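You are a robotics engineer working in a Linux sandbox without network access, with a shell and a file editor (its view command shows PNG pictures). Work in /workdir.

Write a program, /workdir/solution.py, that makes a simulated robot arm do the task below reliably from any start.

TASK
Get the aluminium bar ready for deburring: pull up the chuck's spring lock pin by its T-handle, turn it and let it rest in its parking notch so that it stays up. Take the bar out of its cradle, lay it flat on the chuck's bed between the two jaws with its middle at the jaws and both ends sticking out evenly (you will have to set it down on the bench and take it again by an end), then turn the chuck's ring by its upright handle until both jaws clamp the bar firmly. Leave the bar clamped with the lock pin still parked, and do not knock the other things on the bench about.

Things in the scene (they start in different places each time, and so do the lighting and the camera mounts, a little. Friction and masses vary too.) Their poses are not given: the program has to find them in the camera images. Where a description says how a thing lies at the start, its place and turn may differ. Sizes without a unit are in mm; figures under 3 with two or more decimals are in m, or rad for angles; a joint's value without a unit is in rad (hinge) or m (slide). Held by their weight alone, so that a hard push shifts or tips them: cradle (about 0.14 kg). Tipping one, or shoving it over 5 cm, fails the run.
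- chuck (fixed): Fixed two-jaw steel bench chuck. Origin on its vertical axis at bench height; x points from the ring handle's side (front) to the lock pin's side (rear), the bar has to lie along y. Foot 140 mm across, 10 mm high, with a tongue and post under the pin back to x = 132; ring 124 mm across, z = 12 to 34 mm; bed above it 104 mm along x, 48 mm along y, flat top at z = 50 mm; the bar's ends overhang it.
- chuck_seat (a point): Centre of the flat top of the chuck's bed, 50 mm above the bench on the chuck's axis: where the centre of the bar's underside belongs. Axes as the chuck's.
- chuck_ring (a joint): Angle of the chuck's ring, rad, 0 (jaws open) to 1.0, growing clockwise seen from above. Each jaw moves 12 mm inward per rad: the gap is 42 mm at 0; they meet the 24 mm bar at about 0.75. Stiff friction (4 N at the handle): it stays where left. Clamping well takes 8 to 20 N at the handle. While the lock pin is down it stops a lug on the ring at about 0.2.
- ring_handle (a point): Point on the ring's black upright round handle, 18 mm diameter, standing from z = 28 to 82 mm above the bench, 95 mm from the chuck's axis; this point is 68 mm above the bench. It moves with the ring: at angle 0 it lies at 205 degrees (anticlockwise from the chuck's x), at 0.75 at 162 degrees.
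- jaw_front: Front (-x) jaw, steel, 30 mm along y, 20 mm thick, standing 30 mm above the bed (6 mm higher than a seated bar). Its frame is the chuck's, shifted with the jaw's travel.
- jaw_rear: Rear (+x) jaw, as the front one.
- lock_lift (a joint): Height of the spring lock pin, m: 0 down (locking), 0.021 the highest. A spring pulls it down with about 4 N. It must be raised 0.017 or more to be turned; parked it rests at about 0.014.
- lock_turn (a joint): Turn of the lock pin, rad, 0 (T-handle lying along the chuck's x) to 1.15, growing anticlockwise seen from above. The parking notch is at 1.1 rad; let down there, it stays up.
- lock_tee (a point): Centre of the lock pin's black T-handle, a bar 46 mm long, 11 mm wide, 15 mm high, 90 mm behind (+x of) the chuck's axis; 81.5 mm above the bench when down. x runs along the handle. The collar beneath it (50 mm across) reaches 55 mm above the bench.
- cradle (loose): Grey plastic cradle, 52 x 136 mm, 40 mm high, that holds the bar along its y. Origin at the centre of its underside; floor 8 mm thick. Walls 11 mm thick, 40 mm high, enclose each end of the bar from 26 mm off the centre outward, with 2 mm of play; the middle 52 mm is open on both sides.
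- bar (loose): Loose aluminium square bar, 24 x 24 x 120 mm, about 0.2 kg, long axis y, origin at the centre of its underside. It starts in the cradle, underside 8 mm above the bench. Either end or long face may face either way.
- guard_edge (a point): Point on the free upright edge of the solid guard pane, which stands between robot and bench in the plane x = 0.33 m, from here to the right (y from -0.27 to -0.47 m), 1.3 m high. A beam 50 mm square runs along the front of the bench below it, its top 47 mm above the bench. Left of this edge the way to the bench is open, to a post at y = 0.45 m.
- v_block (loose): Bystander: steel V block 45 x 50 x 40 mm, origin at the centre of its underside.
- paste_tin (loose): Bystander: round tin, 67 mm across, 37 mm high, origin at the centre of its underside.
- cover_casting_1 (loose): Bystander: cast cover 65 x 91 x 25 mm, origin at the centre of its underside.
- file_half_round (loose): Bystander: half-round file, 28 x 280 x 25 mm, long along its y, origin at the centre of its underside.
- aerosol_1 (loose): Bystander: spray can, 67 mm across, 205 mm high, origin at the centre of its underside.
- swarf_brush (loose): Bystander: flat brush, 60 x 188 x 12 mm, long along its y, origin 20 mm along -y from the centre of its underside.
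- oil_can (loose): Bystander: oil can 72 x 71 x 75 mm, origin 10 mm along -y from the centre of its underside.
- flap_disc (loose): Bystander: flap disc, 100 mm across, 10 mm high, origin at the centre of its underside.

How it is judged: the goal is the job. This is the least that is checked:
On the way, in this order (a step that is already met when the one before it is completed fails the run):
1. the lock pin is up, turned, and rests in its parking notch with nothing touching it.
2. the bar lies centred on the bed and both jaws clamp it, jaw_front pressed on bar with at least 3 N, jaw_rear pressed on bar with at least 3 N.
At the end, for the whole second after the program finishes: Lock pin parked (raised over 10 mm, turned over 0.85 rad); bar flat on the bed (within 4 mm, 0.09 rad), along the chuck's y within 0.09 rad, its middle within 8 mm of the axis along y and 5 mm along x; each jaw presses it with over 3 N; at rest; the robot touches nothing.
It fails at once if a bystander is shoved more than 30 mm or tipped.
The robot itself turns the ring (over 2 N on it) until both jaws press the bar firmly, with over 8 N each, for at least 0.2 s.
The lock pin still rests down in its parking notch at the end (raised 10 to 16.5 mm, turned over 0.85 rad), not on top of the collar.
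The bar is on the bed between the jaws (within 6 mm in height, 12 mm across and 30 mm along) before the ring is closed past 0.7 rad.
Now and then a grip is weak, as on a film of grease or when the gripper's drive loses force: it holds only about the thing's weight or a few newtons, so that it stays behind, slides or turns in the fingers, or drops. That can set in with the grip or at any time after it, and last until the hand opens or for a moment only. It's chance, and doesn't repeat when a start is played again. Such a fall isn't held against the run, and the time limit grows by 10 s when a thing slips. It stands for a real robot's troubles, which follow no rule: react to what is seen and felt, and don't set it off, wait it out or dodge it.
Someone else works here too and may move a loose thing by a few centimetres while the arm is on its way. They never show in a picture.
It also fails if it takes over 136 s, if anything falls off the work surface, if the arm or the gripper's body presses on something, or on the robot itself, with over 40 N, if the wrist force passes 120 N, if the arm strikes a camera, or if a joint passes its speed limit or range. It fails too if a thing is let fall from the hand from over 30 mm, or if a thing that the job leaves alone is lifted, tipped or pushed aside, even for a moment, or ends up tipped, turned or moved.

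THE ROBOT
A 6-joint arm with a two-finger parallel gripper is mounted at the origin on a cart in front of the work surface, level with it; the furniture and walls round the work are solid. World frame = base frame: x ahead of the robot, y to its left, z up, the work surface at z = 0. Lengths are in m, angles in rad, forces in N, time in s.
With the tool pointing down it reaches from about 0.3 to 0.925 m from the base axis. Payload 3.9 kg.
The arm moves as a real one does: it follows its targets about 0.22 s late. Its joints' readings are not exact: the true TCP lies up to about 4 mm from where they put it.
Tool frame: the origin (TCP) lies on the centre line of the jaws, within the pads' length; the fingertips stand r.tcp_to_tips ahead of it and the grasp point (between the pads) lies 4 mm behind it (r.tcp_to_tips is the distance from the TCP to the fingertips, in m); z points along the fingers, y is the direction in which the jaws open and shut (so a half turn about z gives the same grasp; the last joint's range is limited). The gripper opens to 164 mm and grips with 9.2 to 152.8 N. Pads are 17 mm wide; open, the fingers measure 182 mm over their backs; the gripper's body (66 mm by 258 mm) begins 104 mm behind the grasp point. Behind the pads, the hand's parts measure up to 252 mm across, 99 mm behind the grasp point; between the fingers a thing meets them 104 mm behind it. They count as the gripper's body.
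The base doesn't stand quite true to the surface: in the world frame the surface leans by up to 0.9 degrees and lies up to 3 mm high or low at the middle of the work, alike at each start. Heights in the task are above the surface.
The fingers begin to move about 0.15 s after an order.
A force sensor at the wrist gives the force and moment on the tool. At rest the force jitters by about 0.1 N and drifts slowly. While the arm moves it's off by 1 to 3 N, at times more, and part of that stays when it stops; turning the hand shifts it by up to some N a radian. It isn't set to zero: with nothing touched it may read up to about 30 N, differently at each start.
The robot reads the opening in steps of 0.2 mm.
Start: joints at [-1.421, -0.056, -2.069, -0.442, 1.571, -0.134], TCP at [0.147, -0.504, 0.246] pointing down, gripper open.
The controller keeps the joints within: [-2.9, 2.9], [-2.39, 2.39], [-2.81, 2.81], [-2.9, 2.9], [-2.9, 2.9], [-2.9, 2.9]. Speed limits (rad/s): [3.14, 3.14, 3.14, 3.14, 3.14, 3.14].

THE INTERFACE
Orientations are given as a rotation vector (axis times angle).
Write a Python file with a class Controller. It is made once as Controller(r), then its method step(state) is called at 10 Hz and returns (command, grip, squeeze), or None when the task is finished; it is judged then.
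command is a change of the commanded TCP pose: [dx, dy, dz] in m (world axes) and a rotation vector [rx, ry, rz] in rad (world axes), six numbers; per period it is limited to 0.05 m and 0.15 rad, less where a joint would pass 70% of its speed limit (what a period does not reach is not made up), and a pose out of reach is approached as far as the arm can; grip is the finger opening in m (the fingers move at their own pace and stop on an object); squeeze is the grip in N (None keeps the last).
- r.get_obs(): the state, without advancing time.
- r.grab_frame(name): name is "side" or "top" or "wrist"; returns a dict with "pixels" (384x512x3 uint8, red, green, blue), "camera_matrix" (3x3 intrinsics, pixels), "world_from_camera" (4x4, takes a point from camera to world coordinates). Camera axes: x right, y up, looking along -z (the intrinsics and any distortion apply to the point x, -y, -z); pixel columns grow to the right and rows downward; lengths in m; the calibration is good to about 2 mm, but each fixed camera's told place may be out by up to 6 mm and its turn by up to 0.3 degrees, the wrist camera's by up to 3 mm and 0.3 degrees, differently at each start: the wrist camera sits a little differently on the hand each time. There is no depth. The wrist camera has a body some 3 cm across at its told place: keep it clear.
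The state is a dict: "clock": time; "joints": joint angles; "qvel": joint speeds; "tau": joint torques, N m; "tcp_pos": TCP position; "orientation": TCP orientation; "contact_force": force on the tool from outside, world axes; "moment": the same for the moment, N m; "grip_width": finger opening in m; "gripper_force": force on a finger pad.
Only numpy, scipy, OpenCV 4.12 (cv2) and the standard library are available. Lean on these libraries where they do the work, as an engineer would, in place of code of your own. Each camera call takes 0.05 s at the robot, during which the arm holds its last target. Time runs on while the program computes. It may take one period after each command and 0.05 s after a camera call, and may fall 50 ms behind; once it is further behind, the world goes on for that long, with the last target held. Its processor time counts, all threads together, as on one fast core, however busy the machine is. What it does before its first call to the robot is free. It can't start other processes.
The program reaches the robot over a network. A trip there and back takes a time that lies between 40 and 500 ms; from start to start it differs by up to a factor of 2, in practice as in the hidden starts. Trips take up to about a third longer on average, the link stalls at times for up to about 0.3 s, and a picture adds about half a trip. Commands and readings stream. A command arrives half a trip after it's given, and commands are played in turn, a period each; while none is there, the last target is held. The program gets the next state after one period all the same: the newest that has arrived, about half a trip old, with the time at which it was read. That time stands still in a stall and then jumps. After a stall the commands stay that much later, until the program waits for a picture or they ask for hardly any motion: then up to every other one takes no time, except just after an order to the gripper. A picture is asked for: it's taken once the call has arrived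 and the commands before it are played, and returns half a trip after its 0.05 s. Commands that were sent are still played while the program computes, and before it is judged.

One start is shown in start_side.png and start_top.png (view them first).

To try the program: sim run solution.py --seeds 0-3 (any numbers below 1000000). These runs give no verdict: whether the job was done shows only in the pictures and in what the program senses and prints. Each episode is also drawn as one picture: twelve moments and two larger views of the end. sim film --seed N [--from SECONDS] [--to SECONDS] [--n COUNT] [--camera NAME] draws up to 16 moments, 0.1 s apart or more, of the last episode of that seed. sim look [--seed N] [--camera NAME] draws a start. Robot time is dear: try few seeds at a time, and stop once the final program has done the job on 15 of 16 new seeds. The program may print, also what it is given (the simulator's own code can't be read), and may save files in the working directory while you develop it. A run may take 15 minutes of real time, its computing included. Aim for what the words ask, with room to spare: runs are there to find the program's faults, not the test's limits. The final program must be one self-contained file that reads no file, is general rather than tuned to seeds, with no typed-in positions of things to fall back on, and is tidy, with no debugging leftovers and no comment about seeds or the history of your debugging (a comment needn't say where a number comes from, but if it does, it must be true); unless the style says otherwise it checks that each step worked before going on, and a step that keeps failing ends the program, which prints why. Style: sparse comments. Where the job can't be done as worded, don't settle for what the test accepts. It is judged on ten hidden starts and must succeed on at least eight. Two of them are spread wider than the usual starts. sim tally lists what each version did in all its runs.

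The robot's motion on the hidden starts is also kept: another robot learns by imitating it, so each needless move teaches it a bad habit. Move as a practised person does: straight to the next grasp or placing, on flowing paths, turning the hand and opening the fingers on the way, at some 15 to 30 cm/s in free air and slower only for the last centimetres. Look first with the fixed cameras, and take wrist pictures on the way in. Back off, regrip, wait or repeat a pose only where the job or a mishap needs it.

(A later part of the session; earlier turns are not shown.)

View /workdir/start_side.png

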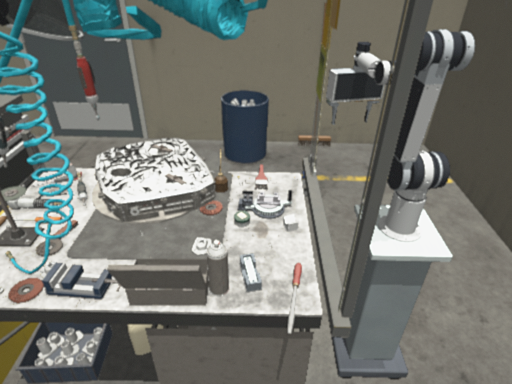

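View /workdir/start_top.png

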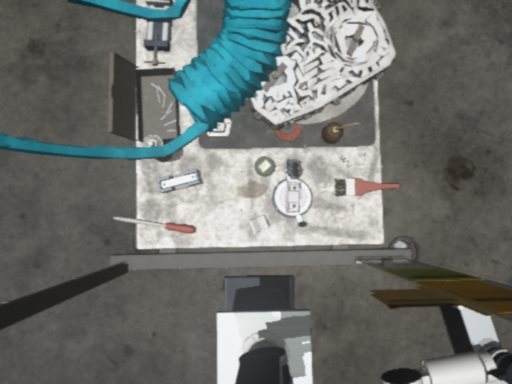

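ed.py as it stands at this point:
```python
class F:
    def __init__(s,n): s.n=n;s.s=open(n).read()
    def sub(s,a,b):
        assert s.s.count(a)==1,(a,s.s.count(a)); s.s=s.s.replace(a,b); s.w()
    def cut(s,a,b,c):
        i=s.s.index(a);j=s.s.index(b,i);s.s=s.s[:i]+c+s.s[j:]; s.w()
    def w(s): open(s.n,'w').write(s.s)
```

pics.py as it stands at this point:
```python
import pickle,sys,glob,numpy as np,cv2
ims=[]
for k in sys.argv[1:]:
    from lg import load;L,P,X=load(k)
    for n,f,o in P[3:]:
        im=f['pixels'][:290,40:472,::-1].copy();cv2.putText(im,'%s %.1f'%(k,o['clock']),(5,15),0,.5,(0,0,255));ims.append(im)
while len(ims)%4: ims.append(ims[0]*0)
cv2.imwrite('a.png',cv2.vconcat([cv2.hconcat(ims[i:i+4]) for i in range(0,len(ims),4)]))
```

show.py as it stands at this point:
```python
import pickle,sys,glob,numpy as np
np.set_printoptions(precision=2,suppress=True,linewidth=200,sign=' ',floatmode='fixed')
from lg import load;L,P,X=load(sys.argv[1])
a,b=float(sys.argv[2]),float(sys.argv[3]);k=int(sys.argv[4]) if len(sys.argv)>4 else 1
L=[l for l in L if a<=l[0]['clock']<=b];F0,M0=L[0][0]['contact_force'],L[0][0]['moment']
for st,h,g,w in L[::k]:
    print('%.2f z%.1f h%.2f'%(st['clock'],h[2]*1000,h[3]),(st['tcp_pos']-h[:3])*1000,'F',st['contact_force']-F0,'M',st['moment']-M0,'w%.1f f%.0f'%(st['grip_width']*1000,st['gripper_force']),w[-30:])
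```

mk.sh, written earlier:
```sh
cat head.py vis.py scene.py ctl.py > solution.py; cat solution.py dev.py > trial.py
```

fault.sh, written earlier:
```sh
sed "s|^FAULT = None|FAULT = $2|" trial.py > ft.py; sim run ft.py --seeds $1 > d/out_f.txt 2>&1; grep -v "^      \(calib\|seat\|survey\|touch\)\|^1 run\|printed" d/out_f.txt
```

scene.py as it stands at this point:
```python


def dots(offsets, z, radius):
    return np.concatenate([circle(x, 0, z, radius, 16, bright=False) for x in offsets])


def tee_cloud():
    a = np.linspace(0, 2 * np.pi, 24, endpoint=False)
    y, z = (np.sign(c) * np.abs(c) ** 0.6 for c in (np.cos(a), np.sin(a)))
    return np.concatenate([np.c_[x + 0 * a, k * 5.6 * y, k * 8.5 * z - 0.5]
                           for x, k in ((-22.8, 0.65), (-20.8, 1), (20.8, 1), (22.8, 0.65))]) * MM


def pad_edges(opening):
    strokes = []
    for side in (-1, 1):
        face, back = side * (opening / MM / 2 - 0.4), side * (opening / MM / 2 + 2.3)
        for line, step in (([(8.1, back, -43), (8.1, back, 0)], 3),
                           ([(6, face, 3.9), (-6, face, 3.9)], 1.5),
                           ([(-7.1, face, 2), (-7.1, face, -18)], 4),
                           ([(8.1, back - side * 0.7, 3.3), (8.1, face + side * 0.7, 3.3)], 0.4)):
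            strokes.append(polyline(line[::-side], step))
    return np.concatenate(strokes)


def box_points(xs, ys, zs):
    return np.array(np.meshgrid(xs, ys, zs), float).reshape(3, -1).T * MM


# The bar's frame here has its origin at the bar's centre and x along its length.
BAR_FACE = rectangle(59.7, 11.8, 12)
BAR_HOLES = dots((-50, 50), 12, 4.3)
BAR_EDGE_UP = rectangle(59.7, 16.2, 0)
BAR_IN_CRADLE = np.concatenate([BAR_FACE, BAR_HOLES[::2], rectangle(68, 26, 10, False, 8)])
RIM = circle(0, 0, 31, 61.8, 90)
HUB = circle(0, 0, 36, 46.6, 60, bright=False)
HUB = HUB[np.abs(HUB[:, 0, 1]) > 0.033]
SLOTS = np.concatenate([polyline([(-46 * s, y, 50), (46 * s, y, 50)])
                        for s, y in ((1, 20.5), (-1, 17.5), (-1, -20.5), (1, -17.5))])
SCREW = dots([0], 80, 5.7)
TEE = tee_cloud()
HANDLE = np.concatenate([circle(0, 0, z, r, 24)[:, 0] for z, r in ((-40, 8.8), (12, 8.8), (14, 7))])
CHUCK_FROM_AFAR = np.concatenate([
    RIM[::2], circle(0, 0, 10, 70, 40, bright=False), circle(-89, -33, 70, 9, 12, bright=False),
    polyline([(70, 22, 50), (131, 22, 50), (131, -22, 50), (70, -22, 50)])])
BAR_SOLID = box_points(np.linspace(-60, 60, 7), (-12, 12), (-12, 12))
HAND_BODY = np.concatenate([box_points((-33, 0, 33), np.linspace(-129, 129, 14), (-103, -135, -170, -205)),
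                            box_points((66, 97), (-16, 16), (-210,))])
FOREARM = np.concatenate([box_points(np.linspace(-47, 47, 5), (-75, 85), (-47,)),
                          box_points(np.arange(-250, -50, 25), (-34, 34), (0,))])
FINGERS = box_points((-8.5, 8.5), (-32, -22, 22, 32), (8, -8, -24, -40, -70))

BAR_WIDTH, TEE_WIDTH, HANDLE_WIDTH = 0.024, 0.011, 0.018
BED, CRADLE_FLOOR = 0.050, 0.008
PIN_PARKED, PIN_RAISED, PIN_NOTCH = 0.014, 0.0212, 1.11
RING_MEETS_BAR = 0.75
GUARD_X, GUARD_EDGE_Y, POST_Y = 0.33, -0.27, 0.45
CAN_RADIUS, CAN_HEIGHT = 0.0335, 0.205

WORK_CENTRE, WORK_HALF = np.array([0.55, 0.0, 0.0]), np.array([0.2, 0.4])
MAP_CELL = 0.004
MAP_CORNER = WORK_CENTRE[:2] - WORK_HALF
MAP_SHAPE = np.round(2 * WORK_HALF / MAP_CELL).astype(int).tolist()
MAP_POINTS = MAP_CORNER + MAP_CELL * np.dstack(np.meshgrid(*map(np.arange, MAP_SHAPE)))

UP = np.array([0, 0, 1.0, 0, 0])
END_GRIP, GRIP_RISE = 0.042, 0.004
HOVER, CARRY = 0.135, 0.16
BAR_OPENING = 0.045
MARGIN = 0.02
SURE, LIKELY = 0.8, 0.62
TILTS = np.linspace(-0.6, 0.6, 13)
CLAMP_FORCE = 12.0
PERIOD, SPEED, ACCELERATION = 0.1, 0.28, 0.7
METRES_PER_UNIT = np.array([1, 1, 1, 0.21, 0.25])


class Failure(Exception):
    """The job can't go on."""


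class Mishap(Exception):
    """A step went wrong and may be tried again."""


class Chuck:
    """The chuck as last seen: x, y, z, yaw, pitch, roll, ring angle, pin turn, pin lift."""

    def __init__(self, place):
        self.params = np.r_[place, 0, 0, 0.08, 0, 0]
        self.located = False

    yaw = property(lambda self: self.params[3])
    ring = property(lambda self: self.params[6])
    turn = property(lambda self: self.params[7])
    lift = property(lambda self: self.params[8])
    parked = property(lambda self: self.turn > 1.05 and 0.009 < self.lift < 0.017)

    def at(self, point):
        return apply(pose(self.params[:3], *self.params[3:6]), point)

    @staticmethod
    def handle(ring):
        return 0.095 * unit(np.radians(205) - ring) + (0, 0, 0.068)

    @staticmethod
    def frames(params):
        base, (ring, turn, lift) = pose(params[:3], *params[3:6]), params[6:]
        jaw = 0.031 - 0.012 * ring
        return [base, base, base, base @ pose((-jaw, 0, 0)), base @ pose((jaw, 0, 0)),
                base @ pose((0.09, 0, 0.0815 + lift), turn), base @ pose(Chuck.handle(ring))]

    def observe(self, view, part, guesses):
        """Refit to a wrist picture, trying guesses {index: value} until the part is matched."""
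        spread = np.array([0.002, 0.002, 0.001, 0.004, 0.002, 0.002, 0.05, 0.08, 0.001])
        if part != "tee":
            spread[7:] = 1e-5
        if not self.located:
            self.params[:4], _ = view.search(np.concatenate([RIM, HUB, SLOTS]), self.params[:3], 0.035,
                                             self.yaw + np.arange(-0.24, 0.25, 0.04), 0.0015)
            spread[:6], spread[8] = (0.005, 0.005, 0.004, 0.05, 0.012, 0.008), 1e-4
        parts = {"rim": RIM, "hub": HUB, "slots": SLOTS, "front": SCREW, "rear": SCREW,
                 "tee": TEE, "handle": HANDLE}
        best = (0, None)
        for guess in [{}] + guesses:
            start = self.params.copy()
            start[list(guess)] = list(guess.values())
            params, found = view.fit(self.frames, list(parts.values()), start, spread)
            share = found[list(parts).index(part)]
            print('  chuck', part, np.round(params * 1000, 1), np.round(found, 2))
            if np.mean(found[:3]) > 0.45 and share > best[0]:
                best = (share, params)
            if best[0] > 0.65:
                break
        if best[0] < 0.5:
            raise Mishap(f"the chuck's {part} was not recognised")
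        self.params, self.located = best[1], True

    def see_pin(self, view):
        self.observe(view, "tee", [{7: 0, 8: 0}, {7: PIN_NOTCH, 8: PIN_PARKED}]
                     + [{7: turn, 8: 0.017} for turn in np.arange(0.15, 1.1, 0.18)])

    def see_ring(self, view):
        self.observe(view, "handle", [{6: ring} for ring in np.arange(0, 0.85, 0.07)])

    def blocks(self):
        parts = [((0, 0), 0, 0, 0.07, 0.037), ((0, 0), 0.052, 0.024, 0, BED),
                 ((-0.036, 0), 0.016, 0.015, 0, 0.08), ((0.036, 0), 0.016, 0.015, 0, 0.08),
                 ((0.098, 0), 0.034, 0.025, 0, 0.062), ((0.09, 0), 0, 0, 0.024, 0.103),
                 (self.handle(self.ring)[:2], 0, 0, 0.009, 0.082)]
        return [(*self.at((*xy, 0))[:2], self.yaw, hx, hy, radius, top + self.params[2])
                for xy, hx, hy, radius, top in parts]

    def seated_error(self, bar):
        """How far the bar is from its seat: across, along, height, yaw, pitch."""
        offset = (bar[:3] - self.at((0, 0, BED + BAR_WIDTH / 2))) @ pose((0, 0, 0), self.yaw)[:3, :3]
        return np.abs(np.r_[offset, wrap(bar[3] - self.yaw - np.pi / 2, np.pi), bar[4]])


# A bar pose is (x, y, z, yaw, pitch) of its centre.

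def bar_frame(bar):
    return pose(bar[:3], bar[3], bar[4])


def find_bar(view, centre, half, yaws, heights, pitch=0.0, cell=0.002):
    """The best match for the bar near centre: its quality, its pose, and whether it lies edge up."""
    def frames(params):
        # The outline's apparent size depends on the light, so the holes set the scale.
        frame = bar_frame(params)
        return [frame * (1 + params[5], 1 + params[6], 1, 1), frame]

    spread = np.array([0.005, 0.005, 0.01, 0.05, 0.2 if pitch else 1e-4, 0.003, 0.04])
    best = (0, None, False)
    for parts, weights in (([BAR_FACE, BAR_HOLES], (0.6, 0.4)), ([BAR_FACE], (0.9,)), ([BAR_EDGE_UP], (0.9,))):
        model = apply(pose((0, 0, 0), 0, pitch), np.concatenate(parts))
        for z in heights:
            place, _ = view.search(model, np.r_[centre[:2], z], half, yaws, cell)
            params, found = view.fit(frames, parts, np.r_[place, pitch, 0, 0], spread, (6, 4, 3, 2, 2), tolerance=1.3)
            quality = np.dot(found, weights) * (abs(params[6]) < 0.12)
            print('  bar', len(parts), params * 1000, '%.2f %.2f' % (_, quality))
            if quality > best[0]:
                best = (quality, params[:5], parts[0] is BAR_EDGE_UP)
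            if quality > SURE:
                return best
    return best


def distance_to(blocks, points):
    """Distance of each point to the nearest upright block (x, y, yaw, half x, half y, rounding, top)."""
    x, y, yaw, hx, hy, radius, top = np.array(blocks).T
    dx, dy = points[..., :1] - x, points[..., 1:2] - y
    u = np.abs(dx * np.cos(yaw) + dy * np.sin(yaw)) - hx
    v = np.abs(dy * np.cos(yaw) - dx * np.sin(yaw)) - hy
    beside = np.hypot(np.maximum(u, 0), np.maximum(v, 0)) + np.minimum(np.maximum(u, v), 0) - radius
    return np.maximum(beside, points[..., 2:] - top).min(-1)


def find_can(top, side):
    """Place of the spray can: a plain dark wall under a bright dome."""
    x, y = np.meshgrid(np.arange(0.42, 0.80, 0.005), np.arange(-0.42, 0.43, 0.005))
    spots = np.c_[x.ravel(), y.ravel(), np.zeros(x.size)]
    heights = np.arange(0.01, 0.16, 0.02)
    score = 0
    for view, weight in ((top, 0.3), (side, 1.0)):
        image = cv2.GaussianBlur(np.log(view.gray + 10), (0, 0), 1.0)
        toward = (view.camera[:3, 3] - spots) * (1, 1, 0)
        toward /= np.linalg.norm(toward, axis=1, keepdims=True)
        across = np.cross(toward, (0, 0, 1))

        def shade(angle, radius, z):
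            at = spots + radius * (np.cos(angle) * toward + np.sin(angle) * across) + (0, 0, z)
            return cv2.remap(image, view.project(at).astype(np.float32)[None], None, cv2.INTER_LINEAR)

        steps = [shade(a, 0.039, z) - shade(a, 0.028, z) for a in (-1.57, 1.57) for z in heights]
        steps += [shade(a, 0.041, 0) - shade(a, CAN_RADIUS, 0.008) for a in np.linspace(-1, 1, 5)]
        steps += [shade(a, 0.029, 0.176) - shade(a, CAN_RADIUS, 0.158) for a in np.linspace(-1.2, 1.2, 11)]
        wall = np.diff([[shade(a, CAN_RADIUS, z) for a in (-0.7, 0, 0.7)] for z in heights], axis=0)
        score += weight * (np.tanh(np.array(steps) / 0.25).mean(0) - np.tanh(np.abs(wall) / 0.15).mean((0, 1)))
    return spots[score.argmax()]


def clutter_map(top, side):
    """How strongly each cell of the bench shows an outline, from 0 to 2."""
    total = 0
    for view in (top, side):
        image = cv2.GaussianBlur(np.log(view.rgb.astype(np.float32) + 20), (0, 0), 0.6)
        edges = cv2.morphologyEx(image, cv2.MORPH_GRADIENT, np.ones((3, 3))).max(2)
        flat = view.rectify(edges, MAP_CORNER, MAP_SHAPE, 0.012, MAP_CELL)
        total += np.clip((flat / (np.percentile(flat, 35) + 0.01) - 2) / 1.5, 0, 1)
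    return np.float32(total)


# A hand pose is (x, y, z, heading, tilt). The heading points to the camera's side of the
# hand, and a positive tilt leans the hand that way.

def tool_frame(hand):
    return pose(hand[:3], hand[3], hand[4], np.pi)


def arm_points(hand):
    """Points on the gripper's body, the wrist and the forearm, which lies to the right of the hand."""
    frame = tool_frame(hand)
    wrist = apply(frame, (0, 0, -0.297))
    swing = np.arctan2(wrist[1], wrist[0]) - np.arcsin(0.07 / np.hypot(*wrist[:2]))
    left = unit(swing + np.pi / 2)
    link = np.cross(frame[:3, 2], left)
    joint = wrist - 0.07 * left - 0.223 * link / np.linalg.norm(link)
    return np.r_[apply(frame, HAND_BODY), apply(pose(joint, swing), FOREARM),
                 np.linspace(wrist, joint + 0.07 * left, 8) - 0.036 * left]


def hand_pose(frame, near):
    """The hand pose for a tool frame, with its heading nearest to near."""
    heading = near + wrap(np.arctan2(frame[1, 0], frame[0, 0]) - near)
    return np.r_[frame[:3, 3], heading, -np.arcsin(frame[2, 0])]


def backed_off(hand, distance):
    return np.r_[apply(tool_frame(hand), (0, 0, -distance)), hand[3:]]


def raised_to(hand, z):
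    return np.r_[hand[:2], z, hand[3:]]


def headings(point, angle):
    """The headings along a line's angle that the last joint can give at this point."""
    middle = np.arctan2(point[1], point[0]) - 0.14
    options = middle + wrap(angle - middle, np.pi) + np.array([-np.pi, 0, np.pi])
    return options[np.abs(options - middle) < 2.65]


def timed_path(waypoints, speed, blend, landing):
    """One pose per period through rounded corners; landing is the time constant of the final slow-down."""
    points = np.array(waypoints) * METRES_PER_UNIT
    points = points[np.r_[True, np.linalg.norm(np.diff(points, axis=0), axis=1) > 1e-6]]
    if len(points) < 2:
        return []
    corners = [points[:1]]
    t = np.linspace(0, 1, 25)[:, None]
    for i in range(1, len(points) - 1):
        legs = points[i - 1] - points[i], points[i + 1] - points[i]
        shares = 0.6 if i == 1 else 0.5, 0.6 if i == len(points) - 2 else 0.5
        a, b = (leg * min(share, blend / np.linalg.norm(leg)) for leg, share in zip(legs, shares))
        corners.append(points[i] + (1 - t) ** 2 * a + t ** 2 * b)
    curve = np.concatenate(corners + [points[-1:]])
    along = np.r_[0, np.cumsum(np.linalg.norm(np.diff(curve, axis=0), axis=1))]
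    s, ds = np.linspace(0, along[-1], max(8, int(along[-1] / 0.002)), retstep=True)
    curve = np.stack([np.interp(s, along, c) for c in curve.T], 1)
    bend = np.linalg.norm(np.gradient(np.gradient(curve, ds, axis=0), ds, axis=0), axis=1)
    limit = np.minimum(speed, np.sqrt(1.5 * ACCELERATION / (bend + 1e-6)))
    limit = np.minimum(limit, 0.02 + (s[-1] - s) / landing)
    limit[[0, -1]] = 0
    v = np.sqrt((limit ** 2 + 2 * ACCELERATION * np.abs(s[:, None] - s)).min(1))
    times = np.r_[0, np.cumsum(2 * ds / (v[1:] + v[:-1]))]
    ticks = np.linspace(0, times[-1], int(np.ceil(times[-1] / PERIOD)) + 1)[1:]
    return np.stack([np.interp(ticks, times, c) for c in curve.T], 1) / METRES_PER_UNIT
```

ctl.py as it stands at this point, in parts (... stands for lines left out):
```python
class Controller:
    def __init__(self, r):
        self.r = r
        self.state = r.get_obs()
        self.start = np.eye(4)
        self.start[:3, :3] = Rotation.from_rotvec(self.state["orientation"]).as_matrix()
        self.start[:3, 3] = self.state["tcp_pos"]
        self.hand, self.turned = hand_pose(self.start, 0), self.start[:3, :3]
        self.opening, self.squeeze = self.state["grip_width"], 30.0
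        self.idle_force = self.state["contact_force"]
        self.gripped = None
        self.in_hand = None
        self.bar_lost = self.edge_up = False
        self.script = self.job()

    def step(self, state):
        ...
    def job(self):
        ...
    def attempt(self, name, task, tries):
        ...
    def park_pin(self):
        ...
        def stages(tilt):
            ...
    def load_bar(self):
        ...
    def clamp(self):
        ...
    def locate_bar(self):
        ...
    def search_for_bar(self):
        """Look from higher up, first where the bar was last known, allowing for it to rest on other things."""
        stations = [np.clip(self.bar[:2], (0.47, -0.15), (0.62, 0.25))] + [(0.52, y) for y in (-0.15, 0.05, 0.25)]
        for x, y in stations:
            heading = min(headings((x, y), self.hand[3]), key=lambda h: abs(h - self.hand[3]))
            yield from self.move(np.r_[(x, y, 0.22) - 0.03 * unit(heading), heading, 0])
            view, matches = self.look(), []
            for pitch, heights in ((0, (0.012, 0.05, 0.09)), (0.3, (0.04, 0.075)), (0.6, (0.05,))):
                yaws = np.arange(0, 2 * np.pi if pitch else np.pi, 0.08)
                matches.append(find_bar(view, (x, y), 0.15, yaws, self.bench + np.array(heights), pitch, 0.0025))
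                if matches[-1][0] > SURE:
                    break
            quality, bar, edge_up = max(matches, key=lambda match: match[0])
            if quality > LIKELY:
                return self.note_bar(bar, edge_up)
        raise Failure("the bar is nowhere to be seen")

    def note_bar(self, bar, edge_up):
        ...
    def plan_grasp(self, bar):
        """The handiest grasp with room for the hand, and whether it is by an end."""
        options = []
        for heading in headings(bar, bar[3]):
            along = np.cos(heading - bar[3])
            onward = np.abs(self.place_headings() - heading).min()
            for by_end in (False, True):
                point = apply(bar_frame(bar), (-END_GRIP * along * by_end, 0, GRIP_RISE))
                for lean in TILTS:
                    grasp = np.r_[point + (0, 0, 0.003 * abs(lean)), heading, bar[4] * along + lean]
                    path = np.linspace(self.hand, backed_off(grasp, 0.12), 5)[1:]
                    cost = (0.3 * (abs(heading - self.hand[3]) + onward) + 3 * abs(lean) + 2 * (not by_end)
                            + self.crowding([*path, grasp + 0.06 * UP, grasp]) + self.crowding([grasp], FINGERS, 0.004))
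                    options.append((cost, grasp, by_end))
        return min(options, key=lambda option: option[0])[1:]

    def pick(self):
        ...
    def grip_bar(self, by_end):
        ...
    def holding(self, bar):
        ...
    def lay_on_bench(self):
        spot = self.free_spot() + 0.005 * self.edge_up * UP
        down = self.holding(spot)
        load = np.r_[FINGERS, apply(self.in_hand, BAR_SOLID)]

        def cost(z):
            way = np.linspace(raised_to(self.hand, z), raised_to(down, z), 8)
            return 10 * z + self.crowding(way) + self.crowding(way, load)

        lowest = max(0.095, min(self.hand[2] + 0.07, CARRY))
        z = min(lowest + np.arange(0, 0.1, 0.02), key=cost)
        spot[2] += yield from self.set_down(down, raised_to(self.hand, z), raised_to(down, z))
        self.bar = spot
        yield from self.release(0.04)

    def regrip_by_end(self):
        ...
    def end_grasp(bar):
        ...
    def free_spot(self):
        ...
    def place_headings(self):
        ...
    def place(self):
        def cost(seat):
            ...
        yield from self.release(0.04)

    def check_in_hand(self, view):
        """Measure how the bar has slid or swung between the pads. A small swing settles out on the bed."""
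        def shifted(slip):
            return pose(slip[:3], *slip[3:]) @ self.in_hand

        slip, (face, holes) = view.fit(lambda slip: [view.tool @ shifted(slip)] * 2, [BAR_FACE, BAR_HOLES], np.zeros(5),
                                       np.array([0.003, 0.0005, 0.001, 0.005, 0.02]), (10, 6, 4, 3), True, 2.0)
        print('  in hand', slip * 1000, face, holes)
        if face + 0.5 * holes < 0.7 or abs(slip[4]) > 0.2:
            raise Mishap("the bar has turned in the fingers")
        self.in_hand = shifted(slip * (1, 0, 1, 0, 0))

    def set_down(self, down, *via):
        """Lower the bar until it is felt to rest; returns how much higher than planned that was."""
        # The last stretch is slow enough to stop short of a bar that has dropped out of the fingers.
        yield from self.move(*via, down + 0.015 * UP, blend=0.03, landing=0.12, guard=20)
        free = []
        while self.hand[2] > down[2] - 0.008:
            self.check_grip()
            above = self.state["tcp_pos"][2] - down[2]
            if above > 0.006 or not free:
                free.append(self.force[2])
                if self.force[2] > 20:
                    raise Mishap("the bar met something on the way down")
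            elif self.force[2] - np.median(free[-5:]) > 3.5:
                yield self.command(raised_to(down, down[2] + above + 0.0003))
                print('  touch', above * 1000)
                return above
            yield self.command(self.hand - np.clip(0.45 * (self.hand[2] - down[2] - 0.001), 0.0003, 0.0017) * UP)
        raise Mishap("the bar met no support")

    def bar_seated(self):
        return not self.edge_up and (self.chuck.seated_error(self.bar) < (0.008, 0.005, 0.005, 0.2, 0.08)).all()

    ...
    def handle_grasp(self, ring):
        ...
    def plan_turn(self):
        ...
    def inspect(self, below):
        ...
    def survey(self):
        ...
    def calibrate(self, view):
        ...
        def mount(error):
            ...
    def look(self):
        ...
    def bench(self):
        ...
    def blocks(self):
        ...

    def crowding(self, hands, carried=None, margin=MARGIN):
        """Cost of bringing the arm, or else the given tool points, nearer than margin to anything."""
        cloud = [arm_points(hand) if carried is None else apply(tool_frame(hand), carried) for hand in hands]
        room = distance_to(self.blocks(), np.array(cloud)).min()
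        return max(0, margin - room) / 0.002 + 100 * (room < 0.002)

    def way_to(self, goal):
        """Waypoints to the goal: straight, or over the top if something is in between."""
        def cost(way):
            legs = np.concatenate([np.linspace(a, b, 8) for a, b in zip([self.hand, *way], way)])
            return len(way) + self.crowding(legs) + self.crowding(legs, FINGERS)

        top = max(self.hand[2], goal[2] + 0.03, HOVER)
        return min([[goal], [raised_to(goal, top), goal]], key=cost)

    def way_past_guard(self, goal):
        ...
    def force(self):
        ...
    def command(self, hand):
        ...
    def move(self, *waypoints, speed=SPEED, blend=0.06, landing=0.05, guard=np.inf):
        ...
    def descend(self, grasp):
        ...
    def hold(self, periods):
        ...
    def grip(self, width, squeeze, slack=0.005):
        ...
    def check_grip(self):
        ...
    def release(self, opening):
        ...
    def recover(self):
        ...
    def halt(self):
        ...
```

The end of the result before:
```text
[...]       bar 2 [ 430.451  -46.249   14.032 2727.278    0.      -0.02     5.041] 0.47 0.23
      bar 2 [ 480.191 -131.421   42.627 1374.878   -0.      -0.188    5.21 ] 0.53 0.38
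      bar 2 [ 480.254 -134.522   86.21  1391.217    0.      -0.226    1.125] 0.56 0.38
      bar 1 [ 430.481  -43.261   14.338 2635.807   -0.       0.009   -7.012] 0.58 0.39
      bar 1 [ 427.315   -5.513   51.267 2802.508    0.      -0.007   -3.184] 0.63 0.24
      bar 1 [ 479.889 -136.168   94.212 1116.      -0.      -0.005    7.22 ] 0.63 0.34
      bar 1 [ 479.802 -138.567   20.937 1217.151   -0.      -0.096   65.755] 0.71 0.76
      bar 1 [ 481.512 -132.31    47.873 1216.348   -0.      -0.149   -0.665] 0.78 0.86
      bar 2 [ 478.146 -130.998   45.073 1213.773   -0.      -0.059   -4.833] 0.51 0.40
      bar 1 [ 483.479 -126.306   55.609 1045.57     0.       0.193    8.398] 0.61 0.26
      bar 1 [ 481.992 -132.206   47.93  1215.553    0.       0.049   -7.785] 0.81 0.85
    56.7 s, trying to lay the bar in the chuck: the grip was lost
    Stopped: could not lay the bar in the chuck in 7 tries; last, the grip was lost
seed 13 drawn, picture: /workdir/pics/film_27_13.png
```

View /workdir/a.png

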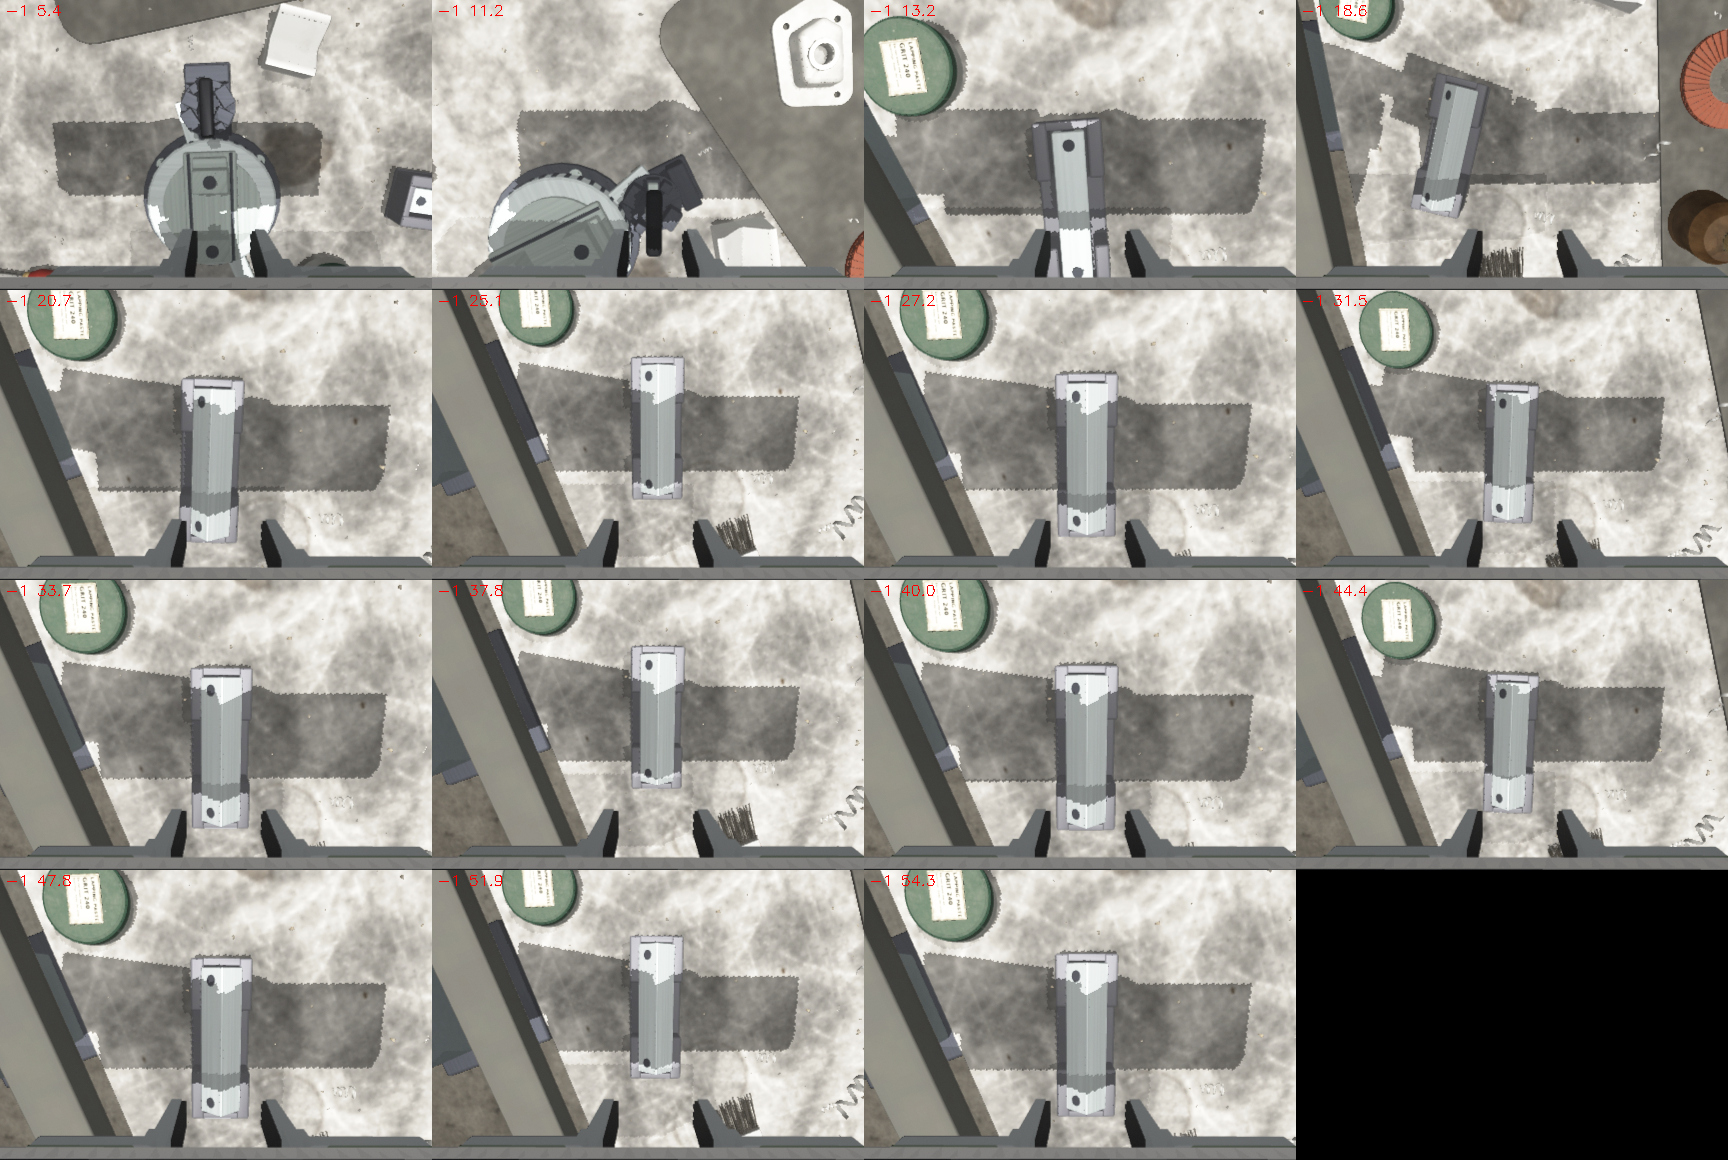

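```bash
cd /workdir; python3 - <<'E'
from ed import F
s=F('scene.py')
s.sub("BAR_EDGE_UP = rectangle(59.7, 16.2, 0)","""BAR_EDGE_UP = polyline([(59.7, 16.2, 0), (-59.7, 16.2, 0), (-59.7, 0, 16.5), (-59.7, -16.2, 0),
                        (59.7, -16.2, 0), (59.7, 0, 16.5), (59.7, 16.2, 0)])""")
s.sub("SURE, LIKELY = 0.8,","SURE, LIKELY = 0.84,")
s=F('ctl.py')
s.sub("(-END_GRIP * along * by_end, 0, GRIP_RISE)","(-END_GRIP * along * by_end, 0, -0.003 if self.edge_up else GRIP_RISE)")
E
sh mk.sh; sh fault.sh 13 "[('lay_on_bench/set_down/move', 5, 3, 0.027, 30),('place/move', 9, 3, 0.027, 30),('place/set_down/move', 1, 3, 0.027, 30)]" | grep -v "chuck [th]" | awk '!/^      bar/ || $NF>0.6'; python3 pics.py -1
```

View /workdir/a.png

```text
seed 13: ran (71.32 s, 6.28 s of it while the program computed)
  peaks (forces smoothed over 0.04 s; joint_speed as a share of its limit): {'wrist_N': 31.47, 'joint_speed': 0.45}
    d/log_1799218902776_5424.pkl
      bar 2 [ 484.925 -133.966   22.558 1222.348   -0.       0.569  -10.817] 0.64 0.97
    FAULT at 15.3833 [ 0.492 -0.137  0.09   1.235 -0.   ]
    16.2 s, trying to lay the bar in the chuck: the grip was lost
      bar 1 [ 489.466 -135.154    6.75  1224.659    0.       0.102  -61.038] 0.70 0.75
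      bar 1 [ 495.005 -138.715  109.248 1225.723   -0.      -0.017   81.453] 0.68 0.69
      bar 1 [ 481.127 -140.601   18.56  1226.091   -0.      -0.079   46.905] 0.72 0.77
      bar 1 [ 486.558 -134.595   44.039 1225.591   -0.      -0.28   -14.056] 0.80 0.90
      bar 1 [ 486.813 -134.574   43.413 1224.812    0.      -0.009   -0.342] 0.74 0.90
      bar 1 [ 617.907 -183.262   13.769 1474.198    0.      -0.027  -16.073] 0.77 0.87
    FAULT at 32.5083 [ 0.597 -0.165  0.16   1.46   0.   ]
    33.3 s, trying to lay the bar in the chuck: the grip was lost
      bar 1 [ 597.119 -119.854   10.883 1397.604   -0.      -0.068  -14.419] 0.78 0.88
      bar 1 [ 597.75  -119.24    10.592 1398.324    0.       0.066  -11.06 ] 0.76 0.86
      in hand [ 4.213  0.277  0.206  2.385 -3.573] 0.6538461538461539 0.0967741935483871
    FAULT at 40.4333 [0.532 0.066 0.157 1.406 0.   ]
    41.7 s, trying to lay the bar in the chuck: the grip was lost
      bar 1 [ 537.834  105.998   29.438 2979.194   -0.       0.325   34.139] 0.75 0.68
      bar 1 [ 537.507  106.256   33.323 2977.287   -0.      -0.818   25.809] 0.67 0.66
      bar 1 [ 538.251  107.946   48.568 2997.739  255.539   -0.154   63.542] 0.76 0.63
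    48.6 s, trying to lay the bar in the chuck: the bar is not where it was seen
      bar 2 [ 488.688  -17.827   13.903 1670.151    0.       0.31    -4.834] 0.60 0.69
      bar 1 [ 488.806  -17.525   14.551 1670.718    0.       0.134   -6.654] 0.89 0.90
      bar 1 [ 487.708  -16.511   11.439 1669.769   -0.      -0.023   -7.232] 0.84 0.88
      in hand [ 4.013  0.081  0.3    1.105 -5.379] 0.9423076923076923 0.0
      bar 1 [ 538.273  104.221   62.109 1404.302    0.       0.15   -32.637] 0.65 0.88
      bar 1 [ 538.891  103.825   62.464 1408.031    0.       0.201  -36.16 ] 0.64 0.90
    Done: the bar is clamped and the lock pin is parked.
seed 13 drawn, picture: /workdir/pics/film_28_13.png
```

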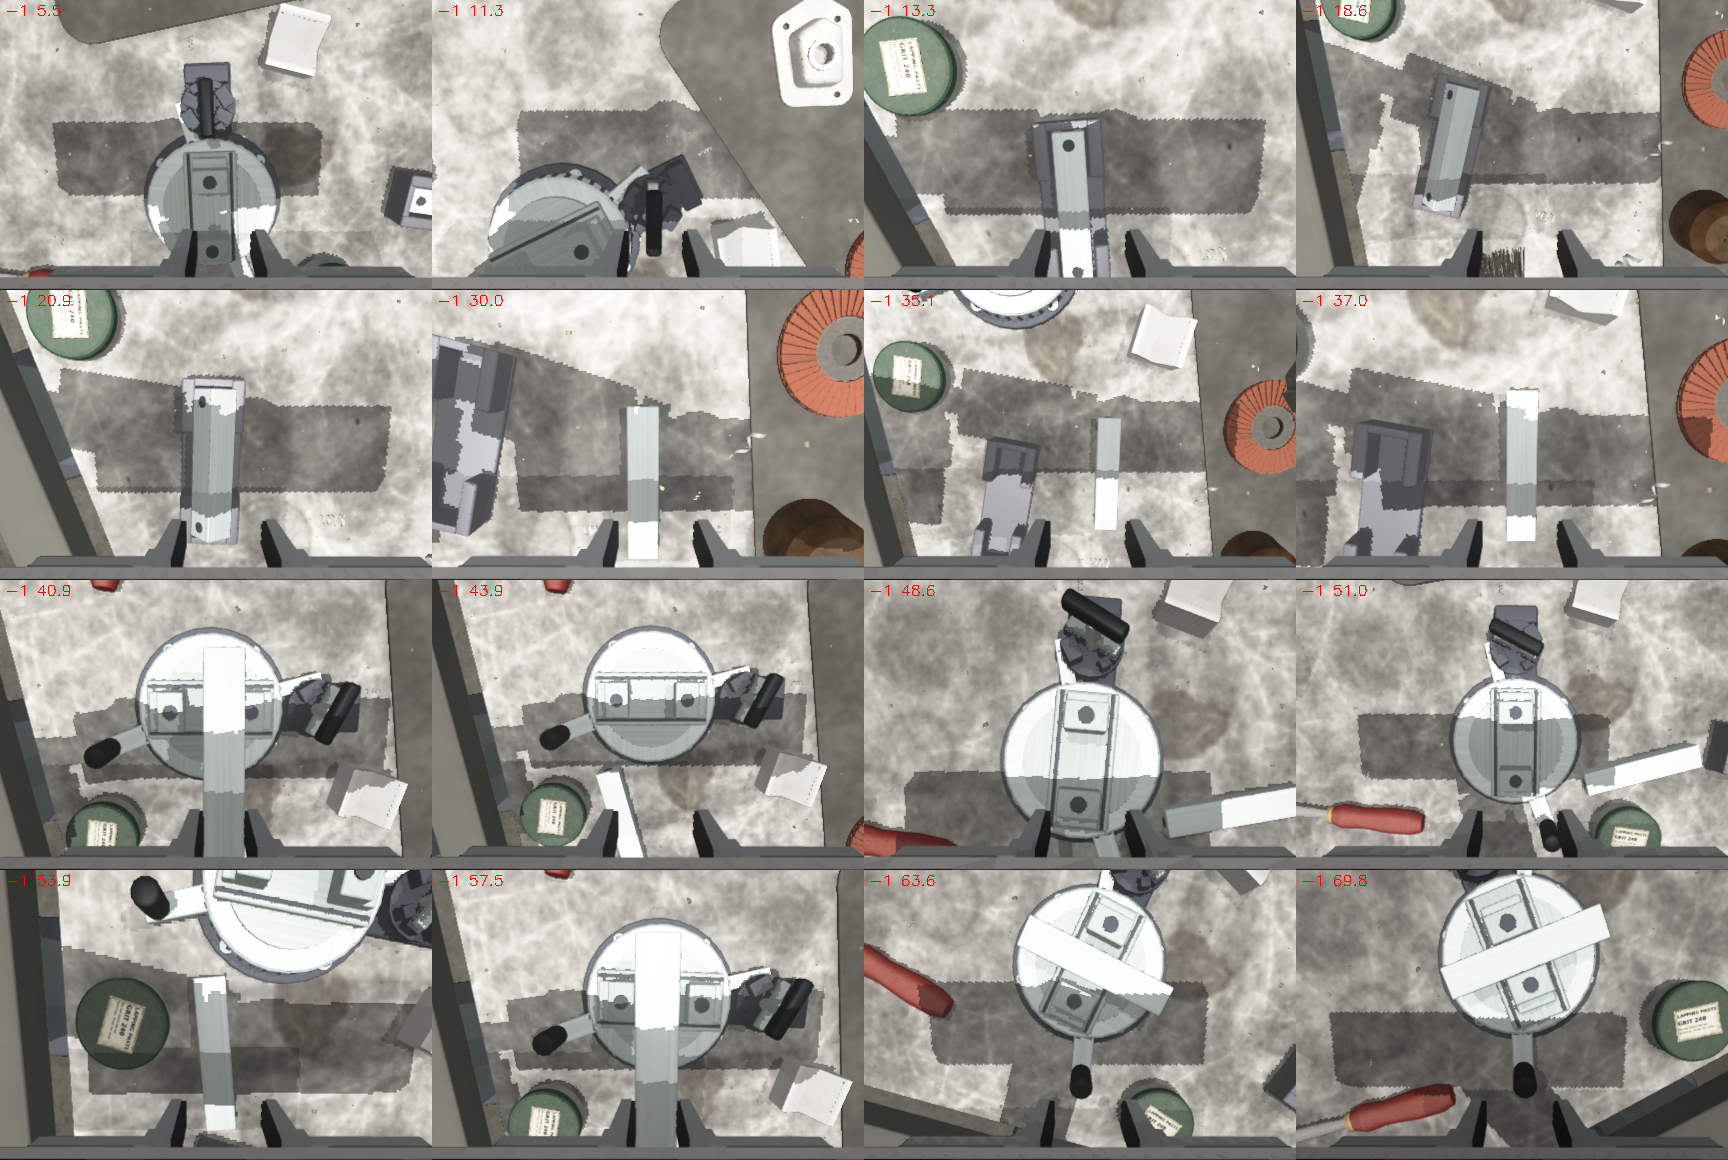

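```bash
cd /workdir; python3 - <<'E'
from ed import F
s=F('scene.py')
s.sub('its quality, its pose, and whether it lies edge up."""','its quality, its pose, and the side that is up."""')
s.sub("    best = (0, None, False)\n    for parts, weights in (([BAR_FACE, BAR_HOLES], (0.6, 0.4)), ([BAR_FACE], (0.9,)), ([BAR_EDGE_UP], (0.9,))):\n","    best = (0, None, None)\n    for side, parts in BAR_SIDES.items():\n")
s.sub("            quality = np.dot(found, weights) * (abs(params[6]) < 0.12)\n","""            quality = 0.6 * found[0] + 0.4 * found[1] if side == "holes" else 0.92 * found[0] ** 2
            quality *= abs(params[6]) < 0.12
""")
s.sub("parts[0] is BAR_EDGE_UP)","side)")
s.sub("RIM = circle",'BAR_SIDES = {"holes": [BAR_FACE, BAR_HOLES], "plain": [BAR_FACE], "edge": [BAR_EDGE_UP]}\nRIM = circle')
s=F('ctl.py')
s.sub("self.bar_lost = self.edge_up = False",'self.bar_lost, self.side_up = False, "holes"')
s.sub("return not self.edge_up and",'return self.side_up != "edge" and')
s.sub("0.005 * self.edge_up * UP",'0.005 * (self.side_up == "edge") * UP')
s.s=s.s.replace("if self.edge_up",'if self.side_up == "edge"').replace("edge_up","side_up")
s.cut("        slip, (face, holes)","    def set_down",'''        spread = np.array([0.003 if self.side_up == "holes" else 1e-4, 0.0005, 0.001, 0.005, 0.02])
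        parts = BAR_SIDES[self.side_up]
        slip, found = view.fit(lambda slip: [view.tool @ shifted(slip)] * 2, parts, np.zeros(5), spread,
                               (10, 6, 4, 3), either_way=True, tolerance=2.0)
        print('  in hand', slip * 1000, np.array(found))
        if min(found) < 0.5 or abs(slip[4]) > 0.2:
            raise Mishap("the bar has turned in the fingers")
        self.in_hand = shifted(slip * (1, 0, 1, 0, 0))

''')
s.sub("(x, y, 0.22) - 0.03","(x, y, 0.25) - 0.04")
s.sub("(x, y), 0.15, yaws","(x, y), 0.17, yaws")
s.sub("+ self.crowding([grasp], FINGERS, 0.004))","+ self.crowding([grasp], FINGERS, 0.004)\n                            + 4 * self.clutter_at(point + FINGERS @ pose((0, 0, 0), heading)[:3, :3].T))")
s.sub("    def way_to",'''    def clutter_at(self, points):
        cells = (points[:, :2] - MAP_CORNER) / MAP_CELL
        return map_coordinates(self.clutter, cells.T[::-1], order=1).mean()

    def way_to''')
E
sh mk.sh; sh fault.sh 15 "[('park_pin/move', 0, 0, 0, 0)][:0] or [('attempt/park_pin/move', 11, 6, 0.05, 35)]" | head -14; python3 show.py -1 8 10.5 1 | cut -c1-150
```

```text
seed 15: ran (48.98 s, 1.08 s of it while the program computed)
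  peaks (forces smoothed over 0.04 s; joint_speed as a share of its limit): {'wrist_N': 34.09, 'joint_speed': 0.4}
    d/log_1799219070507_5475.pkl
      chuck tee [ 531.2  -69.7   -2.2 -315.7    0.     0.3   92.9   -0.8    0. ] [0.79 0.69 0.95 0.75 0.88 0.79 0.  ]
    FAULT at 8.95 [ 0.617 -0.098  0.101  0.65   0.   ]
    9.5 s, trying to park the lock pin: the fingers were forced apart
      chuck tee [ 529.2  -69.4   -1.9 -317.6   -0.1    0.6  108.5   11.5   -0. ] [0.96 1.   1.   0.   1.   0.21 0.  ]
      chuck tee [ 529.2  -69.4   -1.9 -317.6   -0.1    0.6  108.4   12.3   -0. ] [0.96 1.   1.   0.   1.   0.21 0.  ]
      chuck tee [ 529.2  -69.3   -1.9 -317.3   -0.2    0.5  107.5  971.6   14. ] [0.96 1.   1.   0.   1.   0.37 0.  ]
      chuck tee [ 529.2  -69.3   -1.9 -317.2   -0.2    0.5  106.5  128.8   17. ] [0.96 1.   1.   0.   1.   0.18 0.  ]
      chuck tee [ 529.2  -69.3   -1.9 -317.9   -0.2    0.6  106.8  326.8   17. ] [0.96 1.   1.   0.   1.   0.2  0.  ]
      chuck tee [ 529.3  -69.4   -1.9 -318.2   -0.     0.7  109.5  578.3   17. ] [0.96 1.   1.   0.   1.   0.37 0.  ]
      chuck tee [ 530.   -69.6   -1.5 -321.5    1.3    1.4  143.4  805.    16.8] [0.91 0.95 1.   0.21 1.   0.93 0.  ]
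      chuck tee [ 530.2  -70.6   -0.5 -319.7    2.6    1.6  184.  1113.1   13.3] [0.8  0.73 1.   0.   1.   0.97 0.  ]
8.05 z101.0 h-0.25 [ -0.65  -0.06 -13.11] F [ 0.00  0.00  0.00] M [ 0.00  0.00  0.00] w10.8 f37 attempt/park_pin/move
8.15 z101.0 h-0.17 [-0.59 -0.08 -8.20] F [-0.18 -0.17  0.44] M [-0.01  0.08  0.00] w10.8 f37 attempt/park_pin/move
8.25 z101.0 h-0.07 [-0.56 -0.09 -4.44] F [ 0.01 -0.35  0.10] M [-0.01  0.11  0.00] w10.8 f37 attempt/park_pin/move
8.35 z101.0 h0.03 [-0.58 -0.10 -2.45] F [ 0.02 -0.04 -0.01] M [-0.03  0.05 -0.00] w10.8 f37 attempt/park_pin/move
8.43 z101.0 h0.14 [-0.59 -0.11 -1.69] F [ 0.24 -0.69 -0.50] M [-0.05  0.00  0.00] w10.8 f37 attempt/park_pin/move
8.55 z101.0 h0.24 [-0.61 -0.11 -1.26] F [ 0.57 -0.80 -0.31] M [-0.03 -0.07 -0.01] w10.8 f37 attempt/park_pin/move
8.64 z101.0 h0.34 [-0.62 -0.11 -1.13] F [ 0.63  0.06 -0.25] M [ 0.02 -0.07  0.01] w10.8 f37 attempt/park_pin/move
8.75 z101.0 h0.44 [-0.63 -0.13 -1.06] F [ 0.80 -0.49 -0.48] M [ 0.07 -0.07  0.01] w10.8 f37 attempt/park_pin/move
8.85 z101.0 h0.55 [-0.63 -0.13 -1.05] F [ 0.62 -0.30 -0.56] M [ 0.12 -0.08  0.03] w10.8 f37 attempt/park_pin/move
8.95 z101.0 h0.65 [-0.64 -0.13 -1.05] F [ 0.37  0.09 -1.00] M [ 0.17 -0.08  0.05] w10.8 f37 attempt/park_pin/move
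9.04 z101.0 h0.73 [-0.65 -0.14 -1.05] F [ 0.64 -0.17 -0.55] M [ 0.25 -0.09  0.05] w10.8 f37 attempt/park_pin/move
9.15 z101.0 h0.78 [-0.65 -0.15 -1.05] F [ 1.22  0.11 -0.88] M [ 0.31 -0.08  0.07] w10.8 f37 attempt/park_pin/move
9.25 z101.0 h0.79 [-0.66 -0.14 -1.05] F [ 0.37  0.15 -0.19] M [ 0.31 -0.06  0.08] w10.8 f37 attempt/park_pin/move
9.35 z101.0 h0.79 [-0.66 -0.14 -1.05] F [ 1.18 -0.03 -1.02] M [ 0.32 -0.02  0.10] w10.8 f37 attempt/park_pin/hold
9.45 z99.0 h0.79 [-0.97 -0.12  0.82] F [-7.36  1.19  4.12] M [ 0.66  2.23  0.14] w15.9 f0 attempt/park_pin/move
9.54 z99.0 h0.79 [-1.01 -0.11  0.84] F [-6.45  1.19  4.82] M [ 0.62  2.24  0.14] w28.2 f0 attempt/recover/release/hold
9.65 z99.0 h0.79 [-1.03 -0.10  0.84] F [-7.13  1.09  4.74] M [ 0.63  2.24  0.18] w43.9 f0 attempt/recover/release/hold
9.75 z99.0 h0.79 [-1.04 -0.10  0.84] F [-7.02  0.21  4.79] M [ 0.64  2.24  0.18] w49.2 f0 attempt/recover/release/hold
9.85 z99.0 h0.79 [-1.04 -0.09  0.86] F [-6.52  1.00  4.92] M [ 0.64  2.25  0.18] w50.0 f0 attempt/recover/release/hold
9.95 z101.6 h0.79 [-0.70 -0.19 -1.56] F [-6.62  0.92  4.94] M [ 0.63  2.25  0.15] w50.0 f0 attempt/recover/move
10.05 z109.3 h0.79 [-0.22 -0.30 -9.23] F [-6.31  0.98  5.16] M [ 0.64  2.25  0.17] w46.7 f0 attempt/recover/move
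10.13 z122.0 h0.79 [ -0.05  -0.28 -22.18] F [-6.58  0.90  5.21] M [ 0.63  2.26  0.17] w45.2 f0 attempt/recover/move
10.25 z134.7 h0.79 [  0.05  -0.26 -35.13] F [-6.80  0.90  5.36] M [ 0.65  2.26  0.17] w45.0 f0 attempt/recover/move
10.35 z142.4 h0.79 [  0.07  -0.23 -42.82] F [-6.58  1.09  4.97] M [ 0.64  2.25  0.18] w45.0 f0 attempt/recover/move
10.44 z145.0 h0.79 [ -0.38  -0.09 -45.08] F [-6.93  1.22  3.85] M [ 0.65  2.26  0.16] w45.0 f0 attempt/recover/move
```

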